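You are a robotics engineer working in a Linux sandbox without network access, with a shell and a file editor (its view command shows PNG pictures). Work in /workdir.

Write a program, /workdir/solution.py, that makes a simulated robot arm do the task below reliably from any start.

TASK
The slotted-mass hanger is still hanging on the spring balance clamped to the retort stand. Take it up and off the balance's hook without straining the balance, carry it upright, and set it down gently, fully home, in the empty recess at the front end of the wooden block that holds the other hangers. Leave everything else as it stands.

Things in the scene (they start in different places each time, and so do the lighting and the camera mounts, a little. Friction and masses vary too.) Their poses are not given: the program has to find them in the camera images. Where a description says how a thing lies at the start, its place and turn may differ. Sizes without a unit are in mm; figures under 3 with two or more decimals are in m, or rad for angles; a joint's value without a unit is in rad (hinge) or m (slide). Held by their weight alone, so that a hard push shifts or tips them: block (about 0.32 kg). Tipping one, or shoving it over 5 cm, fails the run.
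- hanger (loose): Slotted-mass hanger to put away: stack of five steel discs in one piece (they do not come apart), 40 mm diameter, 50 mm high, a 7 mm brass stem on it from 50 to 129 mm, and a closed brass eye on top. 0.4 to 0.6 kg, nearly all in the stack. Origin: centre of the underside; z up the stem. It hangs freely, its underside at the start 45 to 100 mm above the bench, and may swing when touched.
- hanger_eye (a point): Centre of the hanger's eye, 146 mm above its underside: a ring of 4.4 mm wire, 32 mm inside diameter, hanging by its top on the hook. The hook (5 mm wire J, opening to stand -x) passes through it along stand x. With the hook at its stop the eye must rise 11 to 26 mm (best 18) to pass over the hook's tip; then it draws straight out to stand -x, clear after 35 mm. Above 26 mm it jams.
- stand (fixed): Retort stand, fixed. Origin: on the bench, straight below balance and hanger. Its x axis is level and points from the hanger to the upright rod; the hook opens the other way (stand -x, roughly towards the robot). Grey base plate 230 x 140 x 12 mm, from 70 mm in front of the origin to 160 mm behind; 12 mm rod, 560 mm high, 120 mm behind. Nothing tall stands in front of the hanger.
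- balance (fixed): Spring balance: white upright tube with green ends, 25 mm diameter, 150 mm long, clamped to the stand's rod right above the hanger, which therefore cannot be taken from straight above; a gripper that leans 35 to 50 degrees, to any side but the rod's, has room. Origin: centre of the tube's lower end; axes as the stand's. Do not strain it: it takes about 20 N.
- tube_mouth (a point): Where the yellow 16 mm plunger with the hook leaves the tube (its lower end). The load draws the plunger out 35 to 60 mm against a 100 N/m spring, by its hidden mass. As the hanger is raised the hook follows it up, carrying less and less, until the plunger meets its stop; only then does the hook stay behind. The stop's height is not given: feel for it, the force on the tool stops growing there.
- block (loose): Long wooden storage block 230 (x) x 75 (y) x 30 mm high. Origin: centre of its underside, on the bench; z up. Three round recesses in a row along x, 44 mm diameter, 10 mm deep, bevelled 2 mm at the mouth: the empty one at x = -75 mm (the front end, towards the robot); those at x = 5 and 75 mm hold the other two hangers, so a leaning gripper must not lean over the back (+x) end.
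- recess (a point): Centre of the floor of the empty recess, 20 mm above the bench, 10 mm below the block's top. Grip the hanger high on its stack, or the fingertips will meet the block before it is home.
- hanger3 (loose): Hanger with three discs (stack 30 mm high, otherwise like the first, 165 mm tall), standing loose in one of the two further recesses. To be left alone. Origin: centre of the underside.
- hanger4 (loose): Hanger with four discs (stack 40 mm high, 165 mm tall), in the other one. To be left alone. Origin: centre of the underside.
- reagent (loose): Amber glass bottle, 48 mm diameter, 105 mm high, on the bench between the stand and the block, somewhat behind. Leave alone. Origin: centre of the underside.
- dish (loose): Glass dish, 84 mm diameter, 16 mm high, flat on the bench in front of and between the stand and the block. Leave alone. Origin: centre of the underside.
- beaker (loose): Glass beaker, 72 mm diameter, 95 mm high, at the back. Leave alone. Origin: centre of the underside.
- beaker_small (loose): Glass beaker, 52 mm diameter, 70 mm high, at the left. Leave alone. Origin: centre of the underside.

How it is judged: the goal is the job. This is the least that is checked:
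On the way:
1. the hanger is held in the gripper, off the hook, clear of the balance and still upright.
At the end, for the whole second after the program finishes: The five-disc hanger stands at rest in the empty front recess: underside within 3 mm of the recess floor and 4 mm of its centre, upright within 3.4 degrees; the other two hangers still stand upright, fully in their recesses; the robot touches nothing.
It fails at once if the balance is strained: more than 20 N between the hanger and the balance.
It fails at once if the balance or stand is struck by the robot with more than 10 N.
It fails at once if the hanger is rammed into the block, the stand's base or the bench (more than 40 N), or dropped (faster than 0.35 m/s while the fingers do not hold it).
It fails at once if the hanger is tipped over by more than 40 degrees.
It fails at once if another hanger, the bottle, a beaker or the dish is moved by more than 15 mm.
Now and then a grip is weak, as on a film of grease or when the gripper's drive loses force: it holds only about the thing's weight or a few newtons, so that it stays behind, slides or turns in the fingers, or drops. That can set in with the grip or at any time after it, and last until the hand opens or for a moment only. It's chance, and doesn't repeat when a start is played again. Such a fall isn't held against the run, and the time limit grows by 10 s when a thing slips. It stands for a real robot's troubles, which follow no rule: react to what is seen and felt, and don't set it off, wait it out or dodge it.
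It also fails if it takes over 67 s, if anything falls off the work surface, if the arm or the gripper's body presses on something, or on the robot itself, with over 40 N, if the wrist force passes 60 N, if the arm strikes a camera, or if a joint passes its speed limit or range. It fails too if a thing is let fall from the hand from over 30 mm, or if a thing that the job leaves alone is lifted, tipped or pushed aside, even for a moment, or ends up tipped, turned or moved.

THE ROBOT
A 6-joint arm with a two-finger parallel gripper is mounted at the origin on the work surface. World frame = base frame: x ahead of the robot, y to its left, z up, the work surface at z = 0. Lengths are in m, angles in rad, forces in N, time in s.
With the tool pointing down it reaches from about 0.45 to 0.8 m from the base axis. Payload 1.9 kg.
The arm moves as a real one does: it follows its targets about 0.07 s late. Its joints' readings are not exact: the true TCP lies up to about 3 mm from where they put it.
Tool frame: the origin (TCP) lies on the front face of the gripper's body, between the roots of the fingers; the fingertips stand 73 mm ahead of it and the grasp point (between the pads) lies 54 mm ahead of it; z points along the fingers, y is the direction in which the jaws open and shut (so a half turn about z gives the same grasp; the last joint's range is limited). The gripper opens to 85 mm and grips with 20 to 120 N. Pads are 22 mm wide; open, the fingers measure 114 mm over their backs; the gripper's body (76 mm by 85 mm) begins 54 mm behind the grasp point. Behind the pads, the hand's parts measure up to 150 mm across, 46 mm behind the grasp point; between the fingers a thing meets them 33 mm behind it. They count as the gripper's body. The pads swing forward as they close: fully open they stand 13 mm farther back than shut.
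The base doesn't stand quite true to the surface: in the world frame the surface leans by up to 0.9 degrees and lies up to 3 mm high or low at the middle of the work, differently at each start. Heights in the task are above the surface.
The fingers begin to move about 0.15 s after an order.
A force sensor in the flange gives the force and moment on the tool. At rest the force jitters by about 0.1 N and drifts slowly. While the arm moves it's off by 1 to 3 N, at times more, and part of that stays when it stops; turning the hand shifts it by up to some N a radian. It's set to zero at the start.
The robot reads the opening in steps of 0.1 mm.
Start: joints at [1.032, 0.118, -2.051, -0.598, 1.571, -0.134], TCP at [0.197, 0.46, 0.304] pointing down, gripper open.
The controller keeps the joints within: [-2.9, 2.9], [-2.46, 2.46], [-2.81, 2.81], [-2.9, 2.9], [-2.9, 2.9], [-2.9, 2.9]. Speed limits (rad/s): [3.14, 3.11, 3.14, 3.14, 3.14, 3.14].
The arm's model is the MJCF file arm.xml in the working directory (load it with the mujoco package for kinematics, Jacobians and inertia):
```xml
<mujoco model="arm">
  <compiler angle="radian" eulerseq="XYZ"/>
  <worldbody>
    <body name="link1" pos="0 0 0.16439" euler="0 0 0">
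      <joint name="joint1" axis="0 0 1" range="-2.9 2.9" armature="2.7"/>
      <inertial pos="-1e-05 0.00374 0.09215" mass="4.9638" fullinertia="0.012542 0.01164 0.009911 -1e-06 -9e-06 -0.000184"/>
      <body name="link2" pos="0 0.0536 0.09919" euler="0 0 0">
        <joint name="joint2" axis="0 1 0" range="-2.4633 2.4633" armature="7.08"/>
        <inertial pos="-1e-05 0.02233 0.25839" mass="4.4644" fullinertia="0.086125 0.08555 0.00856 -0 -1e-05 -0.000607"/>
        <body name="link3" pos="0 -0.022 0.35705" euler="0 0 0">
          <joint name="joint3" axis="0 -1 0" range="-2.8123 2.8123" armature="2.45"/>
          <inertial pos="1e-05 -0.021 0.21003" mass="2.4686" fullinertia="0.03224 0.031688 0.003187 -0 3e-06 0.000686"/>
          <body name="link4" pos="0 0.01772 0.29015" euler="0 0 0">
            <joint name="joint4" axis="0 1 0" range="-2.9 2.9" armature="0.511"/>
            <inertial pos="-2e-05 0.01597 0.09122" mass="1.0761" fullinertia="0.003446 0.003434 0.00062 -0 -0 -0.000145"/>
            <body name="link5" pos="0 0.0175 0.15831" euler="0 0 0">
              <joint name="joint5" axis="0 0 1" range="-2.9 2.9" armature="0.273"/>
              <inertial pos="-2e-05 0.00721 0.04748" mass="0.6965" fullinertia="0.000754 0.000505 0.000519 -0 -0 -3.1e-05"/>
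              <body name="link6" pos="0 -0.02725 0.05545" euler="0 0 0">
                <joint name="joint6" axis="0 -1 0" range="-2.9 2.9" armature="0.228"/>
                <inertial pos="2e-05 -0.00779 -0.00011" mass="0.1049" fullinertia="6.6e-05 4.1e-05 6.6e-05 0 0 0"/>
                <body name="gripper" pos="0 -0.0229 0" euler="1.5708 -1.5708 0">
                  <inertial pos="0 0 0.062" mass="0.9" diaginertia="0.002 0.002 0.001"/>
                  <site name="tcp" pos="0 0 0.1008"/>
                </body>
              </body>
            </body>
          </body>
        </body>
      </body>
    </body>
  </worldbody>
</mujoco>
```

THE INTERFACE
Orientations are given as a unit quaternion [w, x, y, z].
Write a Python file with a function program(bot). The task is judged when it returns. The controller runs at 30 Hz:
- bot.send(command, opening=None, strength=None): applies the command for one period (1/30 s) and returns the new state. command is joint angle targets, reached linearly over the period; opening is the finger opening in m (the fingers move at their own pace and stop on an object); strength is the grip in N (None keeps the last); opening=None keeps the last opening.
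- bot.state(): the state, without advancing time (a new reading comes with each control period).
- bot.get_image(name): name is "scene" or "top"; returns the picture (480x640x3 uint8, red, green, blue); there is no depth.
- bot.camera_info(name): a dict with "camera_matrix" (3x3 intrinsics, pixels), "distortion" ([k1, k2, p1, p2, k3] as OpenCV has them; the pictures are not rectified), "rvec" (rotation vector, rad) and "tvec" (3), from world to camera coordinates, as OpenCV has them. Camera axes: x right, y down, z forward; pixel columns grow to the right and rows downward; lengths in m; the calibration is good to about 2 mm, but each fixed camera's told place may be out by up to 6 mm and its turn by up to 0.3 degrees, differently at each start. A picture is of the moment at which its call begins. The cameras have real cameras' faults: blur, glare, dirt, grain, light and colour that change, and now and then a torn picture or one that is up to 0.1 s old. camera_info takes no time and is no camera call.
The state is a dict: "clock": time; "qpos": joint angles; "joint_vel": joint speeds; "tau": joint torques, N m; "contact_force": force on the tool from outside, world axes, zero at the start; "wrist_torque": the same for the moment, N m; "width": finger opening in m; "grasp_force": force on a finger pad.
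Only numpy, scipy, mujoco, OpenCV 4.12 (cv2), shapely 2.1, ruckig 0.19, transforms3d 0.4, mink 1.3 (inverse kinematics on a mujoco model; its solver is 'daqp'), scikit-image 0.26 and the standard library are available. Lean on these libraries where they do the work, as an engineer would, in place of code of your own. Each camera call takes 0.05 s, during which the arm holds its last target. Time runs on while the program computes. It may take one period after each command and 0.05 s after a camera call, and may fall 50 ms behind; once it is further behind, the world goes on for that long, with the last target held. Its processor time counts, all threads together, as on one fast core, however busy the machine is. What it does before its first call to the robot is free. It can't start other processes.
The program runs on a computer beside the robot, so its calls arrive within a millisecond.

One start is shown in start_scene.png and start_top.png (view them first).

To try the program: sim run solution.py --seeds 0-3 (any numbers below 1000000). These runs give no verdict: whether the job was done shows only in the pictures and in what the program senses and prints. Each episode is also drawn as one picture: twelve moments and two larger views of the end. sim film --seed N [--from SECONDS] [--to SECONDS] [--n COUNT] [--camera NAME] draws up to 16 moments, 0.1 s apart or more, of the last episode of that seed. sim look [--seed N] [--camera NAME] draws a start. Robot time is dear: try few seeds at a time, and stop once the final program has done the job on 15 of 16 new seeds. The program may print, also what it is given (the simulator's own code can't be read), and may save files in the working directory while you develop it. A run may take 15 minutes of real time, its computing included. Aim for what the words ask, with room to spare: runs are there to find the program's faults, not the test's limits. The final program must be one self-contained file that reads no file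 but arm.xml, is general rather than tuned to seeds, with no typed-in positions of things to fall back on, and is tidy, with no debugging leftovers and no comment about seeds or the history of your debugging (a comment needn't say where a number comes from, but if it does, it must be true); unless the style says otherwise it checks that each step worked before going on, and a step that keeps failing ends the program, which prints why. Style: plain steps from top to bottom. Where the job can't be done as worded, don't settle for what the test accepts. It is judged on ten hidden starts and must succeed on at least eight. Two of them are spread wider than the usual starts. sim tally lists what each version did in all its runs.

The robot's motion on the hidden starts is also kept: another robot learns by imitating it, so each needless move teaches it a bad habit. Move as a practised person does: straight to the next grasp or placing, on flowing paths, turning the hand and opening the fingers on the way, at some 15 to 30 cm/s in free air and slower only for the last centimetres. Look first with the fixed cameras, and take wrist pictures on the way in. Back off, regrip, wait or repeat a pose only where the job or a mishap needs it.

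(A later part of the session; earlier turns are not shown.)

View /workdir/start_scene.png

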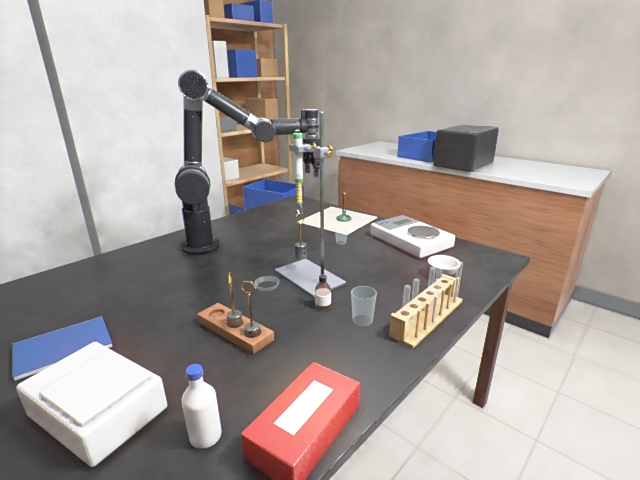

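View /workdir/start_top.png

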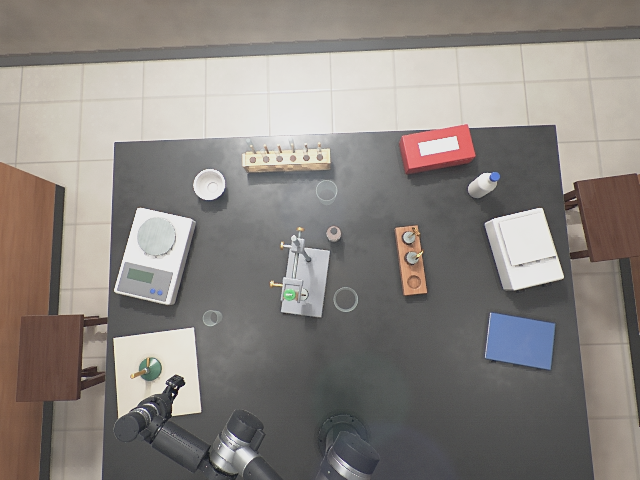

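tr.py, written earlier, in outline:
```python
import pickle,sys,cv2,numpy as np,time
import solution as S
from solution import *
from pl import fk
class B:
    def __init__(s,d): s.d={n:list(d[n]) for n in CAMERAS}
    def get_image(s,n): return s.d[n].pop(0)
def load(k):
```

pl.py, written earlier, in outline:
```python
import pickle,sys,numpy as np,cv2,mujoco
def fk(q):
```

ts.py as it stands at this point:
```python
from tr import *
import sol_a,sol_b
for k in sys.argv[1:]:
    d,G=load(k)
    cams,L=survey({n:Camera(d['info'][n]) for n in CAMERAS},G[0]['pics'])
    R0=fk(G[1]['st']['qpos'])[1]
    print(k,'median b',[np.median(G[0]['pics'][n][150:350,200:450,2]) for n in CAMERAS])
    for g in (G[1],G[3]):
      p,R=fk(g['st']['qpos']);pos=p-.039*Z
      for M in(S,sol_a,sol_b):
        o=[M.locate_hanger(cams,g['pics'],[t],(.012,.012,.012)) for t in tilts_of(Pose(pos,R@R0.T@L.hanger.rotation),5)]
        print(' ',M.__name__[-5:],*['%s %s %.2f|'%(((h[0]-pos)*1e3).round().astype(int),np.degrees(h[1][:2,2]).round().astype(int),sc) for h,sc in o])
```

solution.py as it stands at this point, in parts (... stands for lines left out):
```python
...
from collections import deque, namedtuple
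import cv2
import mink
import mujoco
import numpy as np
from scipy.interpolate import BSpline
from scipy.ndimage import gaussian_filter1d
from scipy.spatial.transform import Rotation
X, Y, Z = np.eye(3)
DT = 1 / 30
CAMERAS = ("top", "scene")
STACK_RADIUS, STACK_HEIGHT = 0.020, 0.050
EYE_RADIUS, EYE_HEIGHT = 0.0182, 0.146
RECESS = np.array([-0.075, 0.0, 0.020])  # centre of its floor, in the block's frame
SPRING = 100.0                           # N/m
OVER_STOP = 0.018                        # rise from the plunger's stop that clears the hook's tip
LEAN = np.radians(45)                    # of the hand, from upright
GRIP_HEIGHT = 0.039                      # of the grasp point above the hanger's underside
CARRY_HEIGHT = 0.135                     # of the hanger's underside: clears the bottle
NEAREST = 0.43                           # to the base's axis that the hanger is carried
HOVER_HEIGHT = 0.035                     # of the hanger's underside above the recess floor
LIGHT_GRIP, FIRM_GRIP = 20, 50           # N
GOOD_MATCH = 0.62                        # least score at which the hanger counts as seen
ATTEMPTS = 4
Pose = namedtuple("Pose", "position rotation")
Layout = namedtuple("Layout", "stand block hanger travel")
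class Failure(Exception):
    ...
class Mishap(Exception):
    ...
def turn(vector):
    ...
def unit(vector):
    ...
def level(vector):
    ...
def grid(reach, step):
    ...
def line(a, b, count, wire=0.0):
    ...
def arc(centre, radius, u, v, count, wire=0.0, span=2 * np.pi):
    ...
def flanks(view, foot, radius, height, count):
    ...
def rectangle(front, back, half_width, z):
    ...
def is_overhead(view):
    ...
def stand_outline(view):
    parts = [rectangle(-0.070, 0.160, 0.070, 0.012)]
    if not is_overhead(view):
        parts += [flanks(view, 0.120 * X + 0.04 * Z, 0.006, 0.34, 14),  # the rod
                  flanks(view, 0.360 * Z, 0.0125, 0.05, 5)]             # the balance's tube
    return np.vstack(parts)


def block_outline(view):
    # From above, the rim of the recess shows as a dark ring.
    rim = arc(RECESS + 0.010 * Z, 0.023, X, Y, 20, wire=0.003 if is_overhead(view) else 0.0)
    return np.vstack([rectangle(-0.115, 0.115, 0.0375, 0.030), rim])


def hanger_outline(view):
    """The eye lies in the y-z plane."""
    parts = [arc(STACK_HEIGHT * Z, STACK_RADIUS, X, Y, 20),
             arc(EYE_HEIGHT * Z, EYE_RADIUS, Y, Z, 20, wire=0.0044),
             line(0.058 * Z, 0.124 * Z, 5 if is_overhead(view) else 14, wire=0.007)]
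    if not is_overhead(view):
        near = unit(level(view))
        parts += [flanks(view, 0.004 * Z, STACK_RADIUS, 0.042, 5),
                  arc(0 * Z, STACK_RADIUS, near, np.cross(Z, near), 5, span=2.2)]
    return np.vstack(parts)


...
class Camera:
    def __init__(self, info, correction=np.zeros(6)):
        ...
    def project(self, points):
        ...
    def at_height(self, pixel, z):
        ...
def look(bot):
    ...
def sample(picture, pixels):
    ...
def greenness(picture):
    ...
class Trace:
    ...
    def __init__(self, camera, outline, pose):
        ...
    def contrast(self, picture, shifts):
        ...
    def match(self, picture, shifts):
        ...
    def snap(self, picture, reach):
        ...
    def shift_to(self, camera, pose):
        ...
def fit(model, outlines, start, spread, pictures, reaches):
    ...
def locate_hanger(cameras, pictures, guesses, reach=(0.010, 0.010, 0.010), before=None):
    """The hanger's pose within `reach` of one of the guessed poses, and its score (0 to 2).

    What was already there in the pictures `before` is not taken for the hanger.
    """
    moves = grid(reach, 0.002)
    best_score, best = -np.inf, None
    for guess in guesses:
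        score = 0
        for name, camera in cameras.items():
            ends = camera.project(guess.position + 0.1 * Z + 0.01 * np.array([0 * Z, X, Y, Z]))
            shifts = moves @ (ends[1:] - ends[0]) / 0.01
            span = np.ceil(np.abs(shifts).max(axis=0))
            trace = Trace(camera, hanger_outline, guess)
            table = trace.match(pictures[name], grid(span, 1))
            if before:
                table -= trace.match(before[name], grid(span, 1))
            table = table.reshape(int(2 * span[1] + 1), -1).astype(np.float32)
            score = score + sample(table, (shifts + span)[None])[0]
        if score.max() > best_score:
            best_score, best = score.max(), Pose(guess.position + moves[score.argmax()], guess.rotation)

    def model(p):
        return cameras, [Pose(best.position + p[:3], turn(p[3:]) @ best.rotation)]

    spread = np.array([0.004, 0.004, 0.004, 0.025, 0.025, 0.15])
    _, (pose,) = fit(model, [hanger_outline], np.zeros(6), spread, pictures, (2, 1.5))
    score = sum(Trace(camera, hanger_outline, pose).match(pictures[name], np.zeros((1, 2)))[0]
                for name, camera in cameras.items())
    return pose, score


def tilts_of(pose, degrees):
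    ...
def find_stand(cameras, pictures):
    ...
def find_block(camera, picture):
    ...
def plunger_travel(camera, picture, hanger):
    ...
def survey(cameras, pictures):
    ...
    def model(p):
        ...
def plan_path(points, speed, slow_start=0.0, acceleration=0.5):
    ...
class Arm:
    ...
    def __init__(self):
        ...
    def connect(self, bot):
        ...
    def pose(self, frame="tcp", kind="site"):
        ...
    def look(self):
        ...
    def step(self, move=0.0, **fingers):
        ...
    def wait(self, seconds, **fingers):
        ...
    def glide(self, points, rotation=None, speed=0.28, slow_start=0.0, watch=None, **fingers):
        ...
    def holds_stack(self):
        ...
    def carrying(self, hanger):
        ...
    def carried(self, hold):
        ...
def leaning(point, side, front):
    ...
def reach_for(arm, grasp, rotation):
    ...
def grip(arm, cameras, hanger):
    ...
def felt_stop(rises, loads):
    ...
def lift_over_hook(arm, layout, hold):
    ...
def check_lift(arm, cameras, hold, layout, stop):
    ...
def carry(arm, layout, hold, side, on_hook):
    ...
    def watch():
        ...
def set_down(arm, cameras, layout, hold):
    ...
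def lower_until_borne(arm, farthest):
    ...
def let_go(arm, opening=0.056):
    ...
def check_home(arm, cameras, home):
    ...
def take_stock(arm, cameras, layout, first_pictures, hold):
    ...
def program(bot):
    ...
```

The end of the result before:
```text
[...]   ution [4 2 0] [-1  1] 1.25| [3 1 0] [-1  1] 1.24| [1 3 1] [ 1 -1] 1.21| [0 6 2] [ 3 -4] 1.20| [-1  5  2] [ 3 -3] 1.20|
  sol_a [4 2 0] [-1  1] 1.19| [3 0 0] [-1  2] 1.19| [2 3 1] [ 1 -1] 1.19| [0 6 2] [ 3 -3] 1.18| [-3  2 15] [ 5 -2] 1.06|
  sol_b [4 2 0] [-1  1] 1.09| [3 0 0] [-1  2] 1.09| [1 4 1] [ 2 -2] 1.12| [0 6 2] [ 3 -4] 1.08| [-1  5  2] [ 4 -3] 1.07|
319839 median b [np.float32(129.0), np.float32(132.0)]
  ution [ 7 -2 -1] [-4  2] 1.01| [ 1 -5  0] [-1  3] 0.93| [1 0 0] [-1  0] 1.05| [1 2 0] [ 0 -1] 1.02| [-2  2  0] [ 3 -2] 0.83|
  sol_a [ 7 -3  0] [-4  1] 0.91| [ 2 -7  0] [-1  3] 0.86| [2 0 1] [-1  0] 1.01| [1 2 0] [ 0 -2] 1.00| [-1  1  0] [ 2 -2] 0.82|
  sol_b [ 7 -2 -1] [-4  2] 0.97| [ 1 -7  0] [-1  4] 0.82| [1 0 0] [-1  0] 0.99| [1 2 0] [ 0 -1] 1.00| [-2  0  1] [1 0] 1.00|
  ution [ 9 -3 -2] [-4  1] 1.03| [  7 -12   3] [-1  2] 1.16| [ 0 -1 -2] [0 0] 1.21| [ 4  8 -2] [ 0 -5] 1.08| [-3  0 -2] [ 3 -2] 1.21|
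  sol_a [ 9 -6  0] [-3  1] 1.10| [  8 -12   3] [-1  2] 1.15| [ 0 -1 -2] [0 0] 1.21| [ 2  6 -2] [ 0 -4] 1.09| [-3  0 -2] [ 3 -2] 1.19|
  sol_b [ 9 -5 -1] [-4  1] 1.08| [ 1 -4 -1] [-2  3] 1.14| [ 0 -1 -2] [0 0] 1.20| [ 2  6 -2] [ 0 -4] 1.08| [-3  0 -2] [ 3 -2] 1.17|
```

```bash
cd /workdir; cat > cp.py <<'E'
from tr import *
import pl
d,G=load('70147');St=d['S']
def av(a,b): 
    s=[x for x in St if a<x['clock']<b];return np.mean([x['contact_force'] for x in s],0),np.mean([x['wrist_torque'] for x in s],0),s[0]['qpos']
for a,b in((11.22,11.42),(13.07,13.28),(14.9,15.1),(16.8,17.1)):
    f,t,q=av(a,b);f0,t0,_=av(a-.5,a-.15);p,R=fk(q);o=pl.dd.xpos[6].copy();F=f-f0;T=t-t0
    rz=.03-o[2];rx=(rz*F[0]-T[1])/F[2];ry=(T[0]+rz*F[1])/F[2]
    print(F,(o[:2]+[rx,ry]-p[:2])*1e3,p*1e3,R[:,2]*100)
cams,L=survey({n:Camera(d['info'][n]) for n in CAMERAS},G[0]['pics']);rec=L.block.position+L.block.rotation@RECESS;print(rec*1e3)
R0=fk(G[1]['st']['qpos'])[1];a=[];b=[]
for g in G[3:6]:
    p,R=fk(g['st']['qpos']);pos=p-.039*Z;Rh=R@R0.T@L.hanger.rotation;Rh=turn(np.cross(Rh[:,2],Z))@Rh
    h,sc=locate_hanger(cams,g['pics'],tilts_of(Pose(pos,Rh),5),(.012,.012,.012));print((h[0]-rec)*1e3,np.degrees(h[1][:2,2]),sc)
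    th=[(hanger_outline,h),(block_outline,L.block)]
    a.append(overlay(g['scene'],cams['scene'],th,pos+.06*Z,50,90,9));b.append(overlay(g['top'],cams['top'],th,pos+.05*Z,45,45,10))
a.append(overlay(G[0]['scene'],cams['scene'],th[1:],pos+.02*Z,50,90,9));b.append(overlay(G[0]['top'],cams['top'],th[1:],pos+.05*Z,45,45,10))
cv2.imwrite('pics/t.png',np.vstack([np.hstack(a),np.hstack(b)]))
E
python cp.py
```

View /workdir/pics/t.png

```text
[-0.5  0.6  3.8] [-20.2 -29.4] [ 473.6 -267.2   67. ] [ 56.4  49.  -66.5]
[-1.1 -0.   6.4] [-3.5 22.5] [ 474.6 -267.6   66.8] [ 56.7  48.6 -66.5]
[-1.3  0.5  6.7] [ 2.2 11.9] [ 474.1 -267.5   66.9] [ 56.2  48.4 -67.1]
[-1.5 -0.1  8.4] [ 0.  28.6] [ 474.9 -267.6   66.6] [ 56.2  48.3 -67.2]
[ 481.9 -272.1   17.2]
[ 3.4 -5.4 36.4] [0.3 4.7] 1.0450937
[-0.8 -1.6 22.2] [-0.2 -0.1] 1.0474985
[ 0.7  0.  21.9] [-0.6 -0.8] 1.0218072
```

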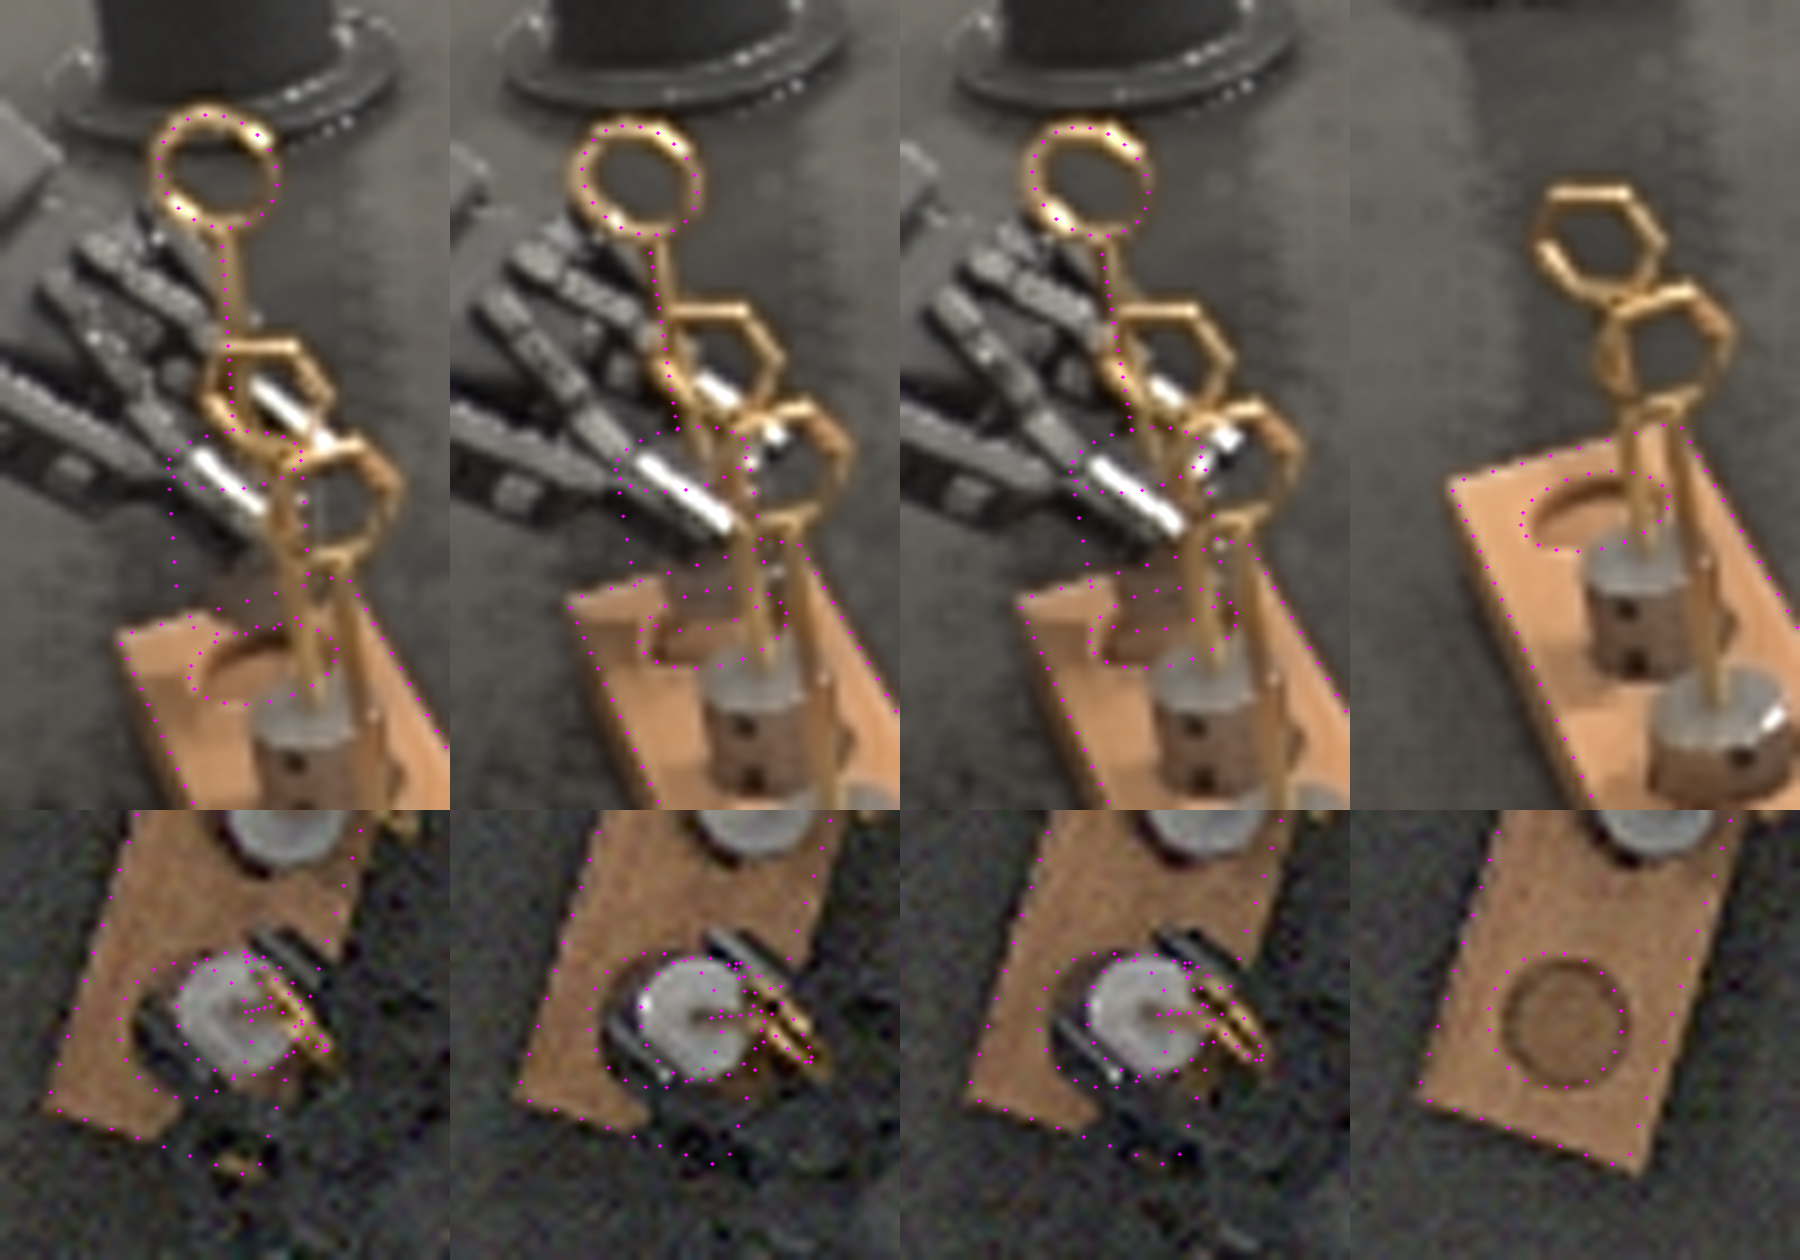

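```bash
cd /workdir; cat > rs.py <<'E'
from tr import *
import glob
def sets():
    for s in range(8):
        d=pickle.load(open(f'data/s{s}.pkl','rb'));yield 's%d'%s,d['info'],look(B(d)),d
    for f in sorted(glob.glob('data/r*.pkl')):
        d,G=load(f[6:-4]);yield f[6:-4],d['info'],G[0]['pics'],G[0]
if __name__=='__main__':
  T=[]
  for k,info,pics,g in sets():
    cams,L=survey({n:Camera(info[n]) for n in CAMERAS},pics);o=[]
    for n in CAMERAS:
      for ol,ps in((stand_outline,L.stand),(block_outline,L.block),(hanger_outline,L.hanger)):
        sh=grid((2,2),.1);m=Trace(cams[n],ol,ps).match(pics[n],sh);o.append('%s %.2f'%(sh[m.argmax()],m.max()))
    print(k.ljust(7),*o,np.degrees(L.stand.rotation[:2,2]),(L.block.position*1e3),L.hanger.position*1e3)
    th=[(block_outline,L.block)]
    T.append(np.vstack([overlay(g['top'][:3],cams['top'],th,L.block.position,56,76,8),overlay(g['scene'][:3],cams['scene'],th,L.block.position+.02*Z-.04*X,56,44,8)]))
  cv2.imwrite('pics/t.png',np.vstack([np.hstack(T[:4]),np.hstack(T[4:8])]))
E
python rs.py
```

View /workdir/pics/t.png

```text
s0      [0. 0.] 0.77 [-0.2 -0.7] 0.60 [ 0.3 -0.1] 0.56 [0.1 0.1] 0.72 [ 0.  -0.3] 0.68 [0.  0.3] 0.56 [ 0.1 -0.4] [ 574.5 -108.     0.4] [493.3 298.4  57.4]
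s1      [-0.1  0.1] 0.78 [ 0.  -0.7] 0.62 [-0.1 -0.2] 0.54 [0.  0.2] 0.73 [-0.3 -0.2] 0.69 [-0.1 -0.5] 0.67 [ 0.8 -0.4] [571.3 236.6   0.1] [ 636.8 -172.6   68.8]
s2      [0.  0.2] 0.80 [ 1.4 -0.2] 0.52 [0.2 0.3] 0.44 [-0.1  0. ] 0.69 [0.3 0.1] 0.70 [-0.1 -0.2] 0.48 [-0.3 -0.6] [ 553.5 -295.2   -2.6] [499.7 121.8  55. ]
s3      [-0.1 -0.2] 0.78 [0.  0.5] 0.62 [0.2 0. ] 0.44 [-0.1  0.1] 0.65 [ 0.1 -0.2] 0.69 [0.1 0.1] 0.56 [-0.6 -0.2] [461.4 258.   -1.3] [ 660.4 -273.8   67.6]
s4      [0.1 0.1] 0.76 [ 0.2 -0.8] 0.64 [-0.3  0. ] 0.52 [0. 0.] 0.70 [ 0.  -0.2] 0.73 [0.  0.1] 0.49 [0.5 0.1] [ 623.6 -175.2    1.6] [670.8 130.5  77.6]
s5      [0.  0.1] 0.75 [ 0.2 -0.1] 0.65 [ 0.  -0.2] 0.49 [-0.3 -0.1] 0.68 [-0.5 -0.4] 0.73 [ 0.1 -0.1] 0.49 [ 0.2 -0.8] [542.5 327.7   2.9] [ 457.  -148.7   65.4]
s6      [0. 0.] 0.78 [ 0.2 -0.3] 0.65 [0.2 0.2] 0.60 [ 0.  -0.1] 0.67 [-0.2 -0.3] 0.71 [-0.1 -0.1] 0.59 [0.5 0. ] [ 531.2 -183.2    1.6] [520.7 287.9  91.8]
s7      [-0.1  0.2] 0.75 [0.1 0.7] 0.65 [0.4 0. ] 0.52 [-0.1  0. ] 0.62 [0.3 0. ] 0.62 [0.1 0.1] 0.50 [-0.2 -0.7] [555.6 301.5   4.1] [ 602.8 -203.    63.5]
238444  [0. 0.] 0.77 [-0.1 -0.7] 0.60 [ 0.3 -0.1] 0.57 [0.1 0. ] 0.71 [ 0.  -0.3] 0.69 [0.  0.3] 0.55 [ 0.1 -0.4] [ 574.8 -108.3    0.5] [493.7 298.   57.6]
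319839  [-0.1 -0.2] 0.78 [0.  0.5] 0.62 [0.1 0.5] 0.46 [-0.1  0. ] 0.65 [ 0.1 -0.1] 0.69 [0.1 0.1] 0.56 [-0.6 -0.2] [461.5 258.   -1.3] [ 660.4 -273.7   67.4]
481151  [-0.1  0.1] 0.78 [ 0.1 -0.7] 0.62 [-0.1 -0.2] 0.54 [0.  0.2] 0.73 [-0.2 -0.2] 0.69 [-0.1 -0.6] 0.67 [ 0.8 -0.4] [571.5 236.5   0.1] [ 636.9 -172.8   68.8]
70147   [0.  0.1] 0.80 [0.6 0.8] 0.52 [ 0.1 -0.1] 0.41 [-0.1  0.1] 0.69 [0.3 0.1] 0.70 [-0.1 -0.2] 0.49 [-0.3 -0.6] [ 553.4 -295.2   -2.6] [500.3 121.5  55.1]
```

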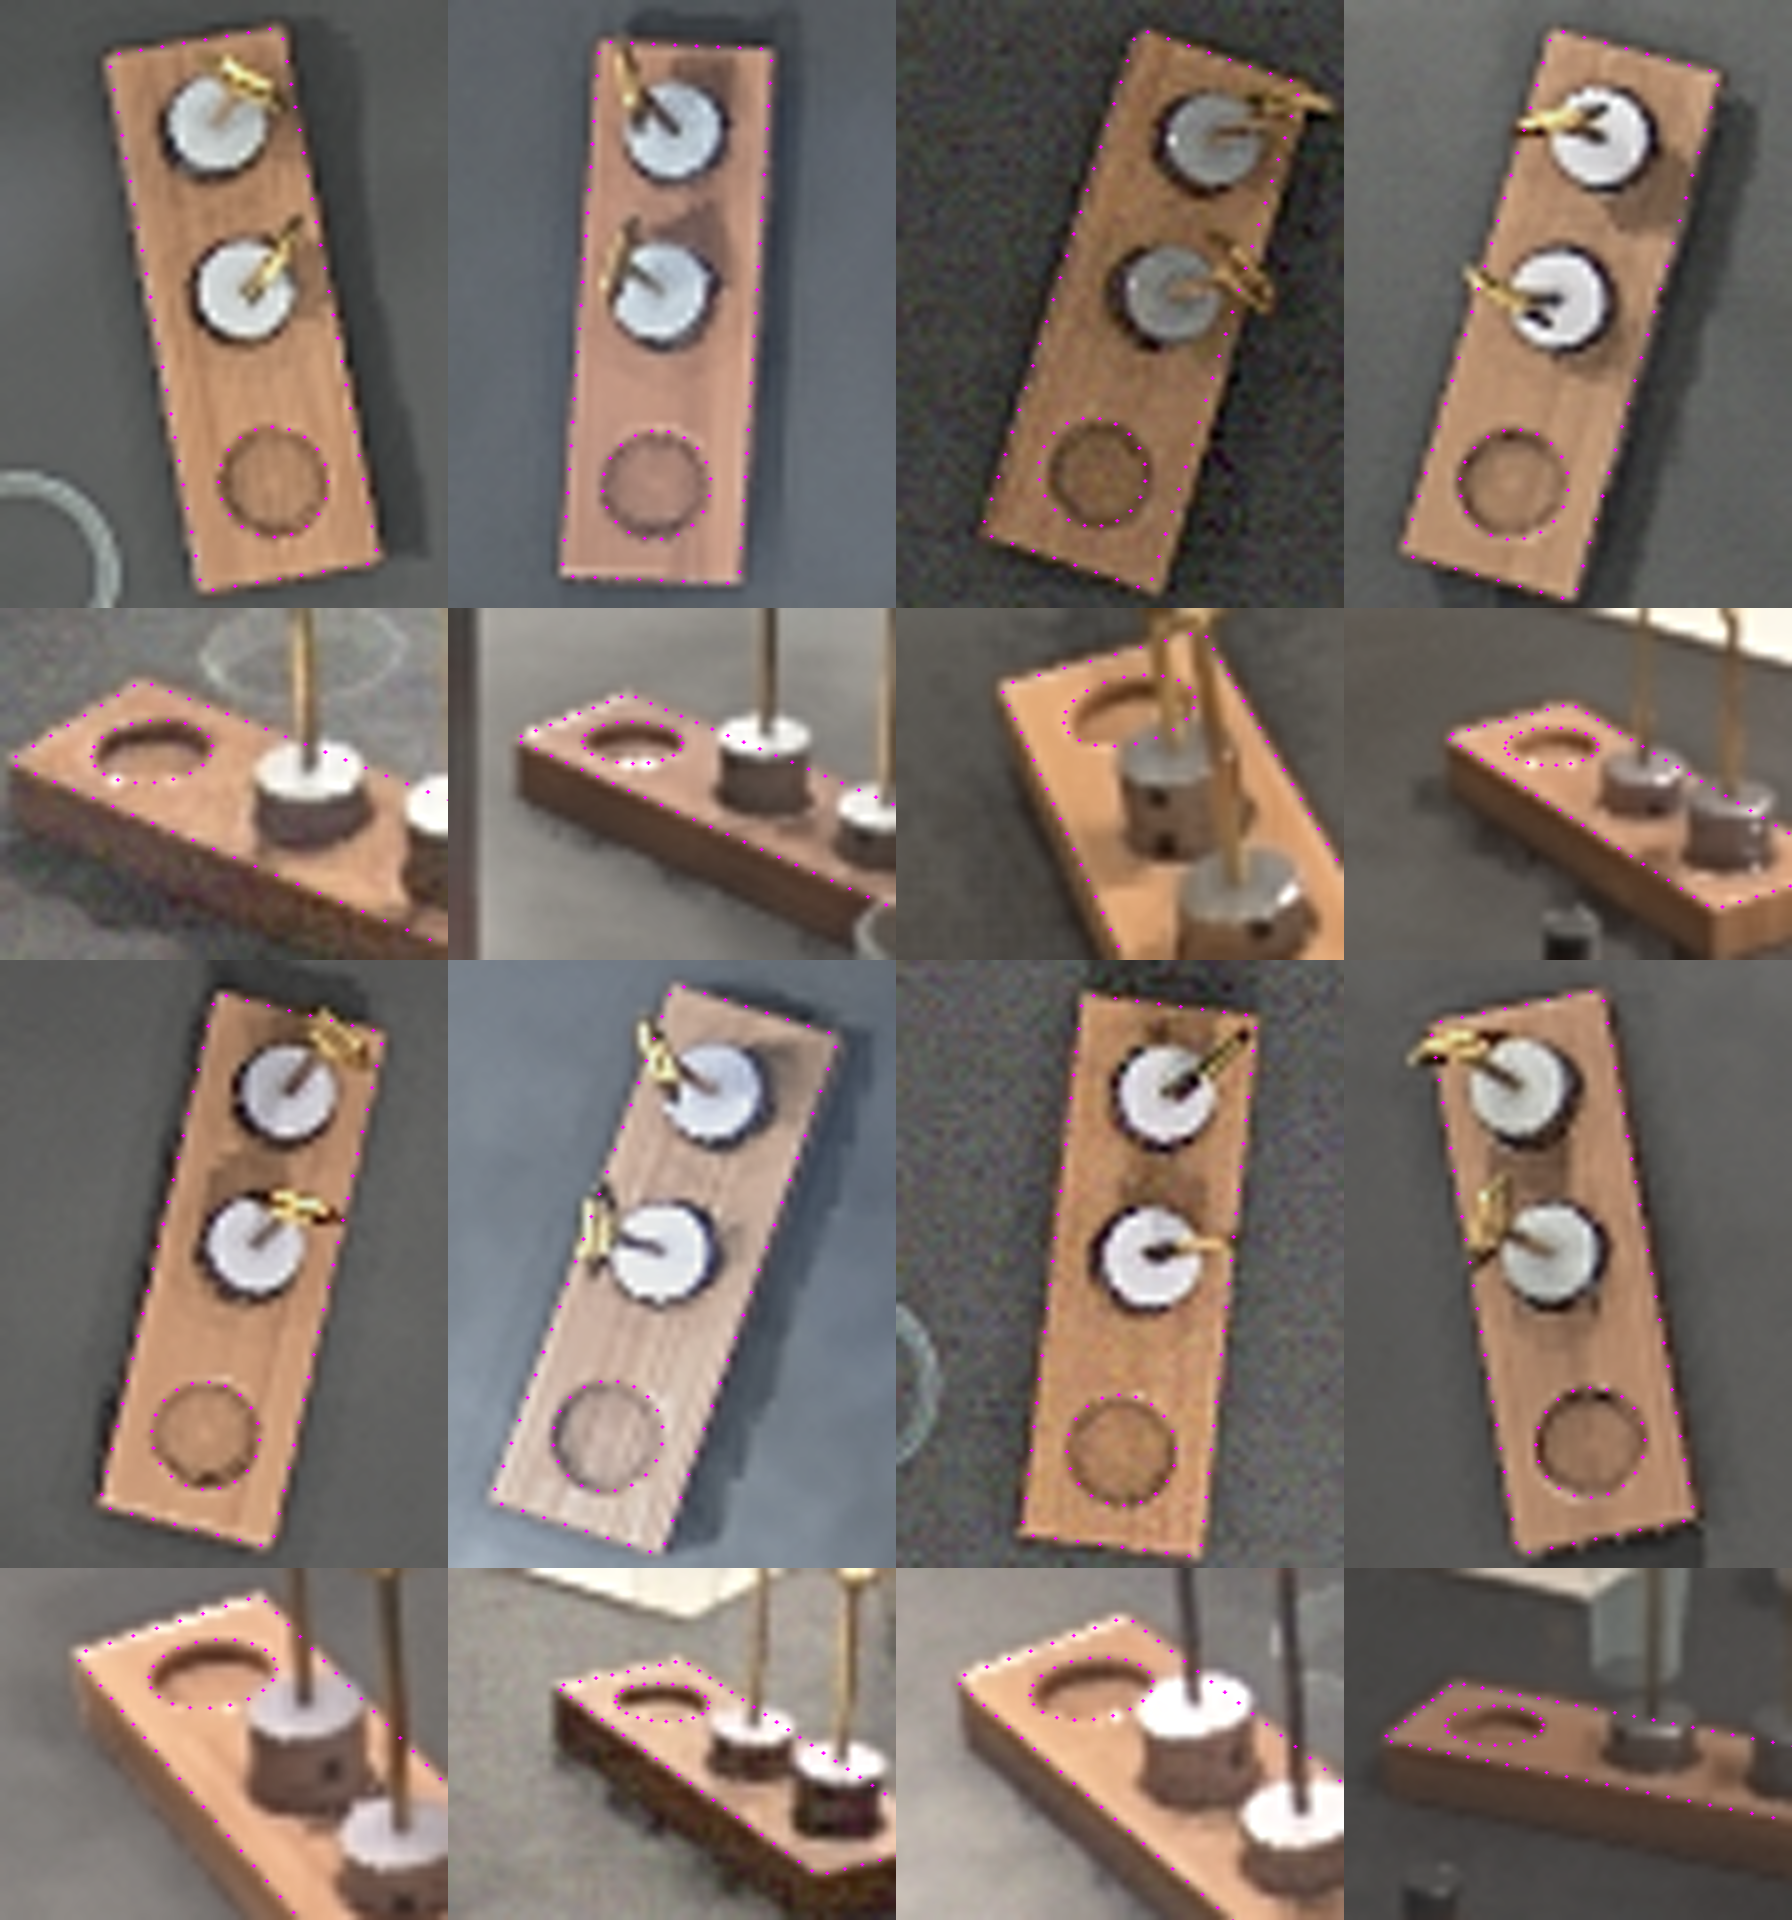

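```bash
cd /workdir; rm sol_a.py sol_b.py; python - <<'E'
s=open('solution.py').read()
a=s.index("def block_outline");b=s.index("def hanger_outline")
s=s[:a]+'''def block_outline(view):
    edges = rectangle(-0.115, 0.115, 0.0375, 0.030)
    if not is_overhead(view):
        return np.vstack([edges, arc(RECESS + 0.010 * Z, 0.023, X, Y, 16)])
    # From above, the sides that are in sight look much like the top, and the recess shows as a ring.
    in_sight = np.sum((view - edges[:, :3]) * np.cross(edges[:, 3:6], Z), axis=1) > 0
    edges[in_sight, 2] = 0.008
    return np.vstack([edges, arc(RECESS + 0.007 * Z, 0.022, X, Y, 80, wire=0.003)])


'''+s[b:]
s=s.replace("""        score = 0
        for name, camera in cameras.items():
            ends""","""        score = -0.9 * np.linalg.norm(guess.rotation[:2, 2])  # upright is likeliest
        for name, camera in cameras.items():
            ends""").replace("0.025, 0.025, 0.15]","0.012, 0.012, 0.15]")
open('solution.py','w').write(s)
E
sed -i 's/(hanger_outline,L.hanger)):/(hanger_outline,L.hanger),(lambda v:block_outline(v)[-80:],L.block)):/' rs.py; python rs.py; sed -i 's/import sol_a,sol_b//; s/(S,sol_a,sol_b)/(S,)/' ts.py; python ts.py 70147 238444 481151 319839
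```

```text
s0      [0. 0.] 0.77 [ 0.6 -0.2] 0.49 [ 0.3 -0.1] 0.55 [ 0.9 -0.2] 0.36 [0.1 0.1] 0.72 [-0.3 -0.3] 0.68 [-0.1  0.3] 0.55 [-0.3 -0.3] 0.68 [ 0.1 -0.4] [ 574.4 -108.3    0.2] [493.5 298.6  57.5]
s1      [-0.1  0.1] 0.78 [ 0.  -0.8] 0.49 [-0.1  0. ] 0.53 [-0.1 -0.9] 0.32 [0.1 0.1] 0.73 [-0.5 -0.3] 0.68 [-0.1 -0.4] 0.68 [-0.5 -0.3] 0.68 [ 0.7 -0.3] [571.5 238.8  -1.1] [ 637.7 -172.3   68.7]
s2      [0.  0.1] 0.80 [ 0.4 -0.6] 0.42 [0.1 0.1] 0.43 [0.3 1.5] 0.28 [-0.2  0.1] 0.69 [ 0.1 -0.1] 0.71 [-0.1 -0.4] 0.48 [ 0.1 -0.1] 0.71 [-0.2 -0.6] [ 550.4 -294.4   -2.7] [496.5 125.2  55.4]
s3      [-0.1 -0.2] 0.78 [0.1 0.7] 0.50 [0.2 0.1] 0.45 [0.2 0.9] 0.35 [-0.1  0.1] 0.65 [ 0.  -0.2] 0.69 [0.1 0.1] 0.56 [ 0.  -0.2] 0.69 [-0.7 -0.1] [461.5 259.7  -2.4] [ 660.6 -273.5   67.6]
s4      [0.1 0.1] 0.76 [ 0.2 -0.7] 0.51 [-0.7 -0.2] 0.51 [-0.4 -0.8] 0.35 [0.  0.1] 0.70 [ 0.  -0.3] 0.73 [0.  0.1] 0.49 [ 0.  -0.3] 0.73 [0.5 0.2] [ 623.9 -175.7    1.1] [670.7 130.8  77. ]
s5      [0.  0.1] 0.75 [-0.4  0.1] 0.50 [0.9 0. ] 0.51 [-0.4  0.2] 0.33 [-0.2 -0.1] 0.68 [-0.6 -0.5] 0.73 [ 0.2 -0.3] 0.48 [-0.6 -0.5] 0.73 [ 0.2 -0.7] [542.1 329.5   2.2] [ 455.7 -147.7   65. ]
s6      [-0.1  0. ] 0.79 [-0.1 -0.4] 0.52 [0.1 0.2] 0.60 [-0.2 -0.6] 0.33 [-0.1  0. ] 0.67 [-0.1 -0.3] 0.71 [-0.1 -0.2] 0.59 [-0.1 -0.3] 0.71 [0.5 0. ] [ 530.7 -183.2    1.2] [519.5 289.2  91.4]
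s7      [-0.1  0.2] 0.75 [0.  0.4] 0.54 [0.3 0.1] 0.55 [0.2 0.6] 0.42 [-0.1  0. ] 0.62 [0.3 0. ] 0.62 [0.2 0. ] 0.50 [0.3 0. ] 0.62 [-0.3 -0.6] [554.6 303.2   2.9] [ 603.1 -203.    63.4]
238444  [0. 0.] 0.77 [ 0.6 -0.2] 0.49 [ 0.3 -0.1] 0.55 [ 0.9 -0.3] 0.36 [ 0.  -0.1] 0.71 [ 0.1 -0.3] 0.68 [0.  0.4] 0.55 [ 0.1 -0.3] 0.68 [ 0.1 -0.4] [ 574.6 -108.5    0.3] [493.7 298.3  57.7]
319839  [-0.1 -0.2] 0.78 [-0.1  0.7] 0.50 [0.2 0.1] 0.45 [-0.1  1. ] 0.34 [-0.1  0.1] 0.64 [ 0.  -0.2] 0.70 [0.1 0.1] 0.55 [ 0.  -0.2] 0.70 [-0.7 -0.1] [461.3 259.8  -2.3] [ 660.6 -273.3   67.7]
481151  [-0.1  0.1] 0.78 [ 0.  -0.8] 0.49 [-0.1  0. ] 0.53 [-0.4 -0.9] 0.32 [0.1 0.1] 0.73 [-0.3 -0.3] 0.68 [-0.1 -0.4] 0.68 [-0.3 -0.3] 0.68 [ 0.8 -0.2] [571.5 238.9  -1.1] [ 637.6 -172.2   68.5]
70147   [0.  0.1] 0.80 [-0.1  1.1] 0.43 [ 0.  -0.1] 0.40 [1.3 0.7] 0.29 [-0.2  0. ] 0.69 [ 0.  -0.1] 0.71 [-0.1 -0.3] 0.48 [ 0.  -0.1] 0.71 [-0.3 -0.6] [ 550.6 -294.3   -2.6] [497.2 124.5  55.6]
70147 median b [np.float32(129.0), np.float32(133.0)]
  ution [ 0 10 -5] [-5  0] 0.79| [ 0 -8  0] [1 4] 0.77| [ 1  3 -1] [-1 -1] 0.81| [-3 14 -5] [ 0 -5] 0.82| [  0 -11   5] [ 5 -1] 0.72|
  ution [10  0 -1] [-5 -1] 0.89| [ 6 -4  0] [-1  4] 0.98| [5 3 1] [0 0] 1.05| [ 6  4 -1] [-1 -5] 0.88| [1 2 4] [ 4 -1] 1.02|
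238444 median b [np.float32(128.0), np.float32(133.0)]
  ution [7 1 0] [-4  1] 0.92| [ 4 -3  0] [-1  4] 0.85| [3 2 0] [ 0 -1] 0.92| [2 6 0] [ 1 -5] 0.83| [-1  3 -1] [ 5 -1] 0.75|
  ution [ 7 -3  2] [-4  1] 1.16| [ 2 -5  1] [0 3] 0.92| [ 2 -1  2] [ 0 -1] 1.09| [ 1  3 -1] [ 1 -5] 0.89| [-2 -1  0] [ 5 -2] 0.91|
481151 median b [np.float32(125.0), np.float32(131.0)]
  ution [ 4  1 -1] [-4  0] 0.83| [ 0 -3 -1] [0 4] 0.87| [ 0  1 -1] [ 1 -1] 1.01| [ 0  5 -1] [ 0 -5] 0.92| [-4  2 -1] [ 5 -1] 0.85|
  ution [6 4 0] [-3  1] 1.15| [ 2  0 -1] [0 4] 0.98| [2 4 0] [ 1 -1] 1.25| [1 8 1] [ 2 -4] 1.18| [-3  4  1] [ 5 -2] 1.09|
319839 median b [np.float32(129.0), np.float32(132.0)]
  ution [10 -2  0] [-5  1] 0.90| [ 1 -6 -1] [-1  4] 0.92| [2 1 0] [-1  0] 1.04| [ 2  7 -1] [-1 -4] 0.87| [-3  0  0] [ 4 -1] 0.84|
  ution [13  1 -2] [-5 -1] 1.06| [  7 -14   4] [-1  4] 1.10| [ 0  0 -3] [0 0] 1.19| [ 1  8 -3] [ 1 -5] 1.05| [-5 -1 -1] [ 4 -1] 1.18|
```

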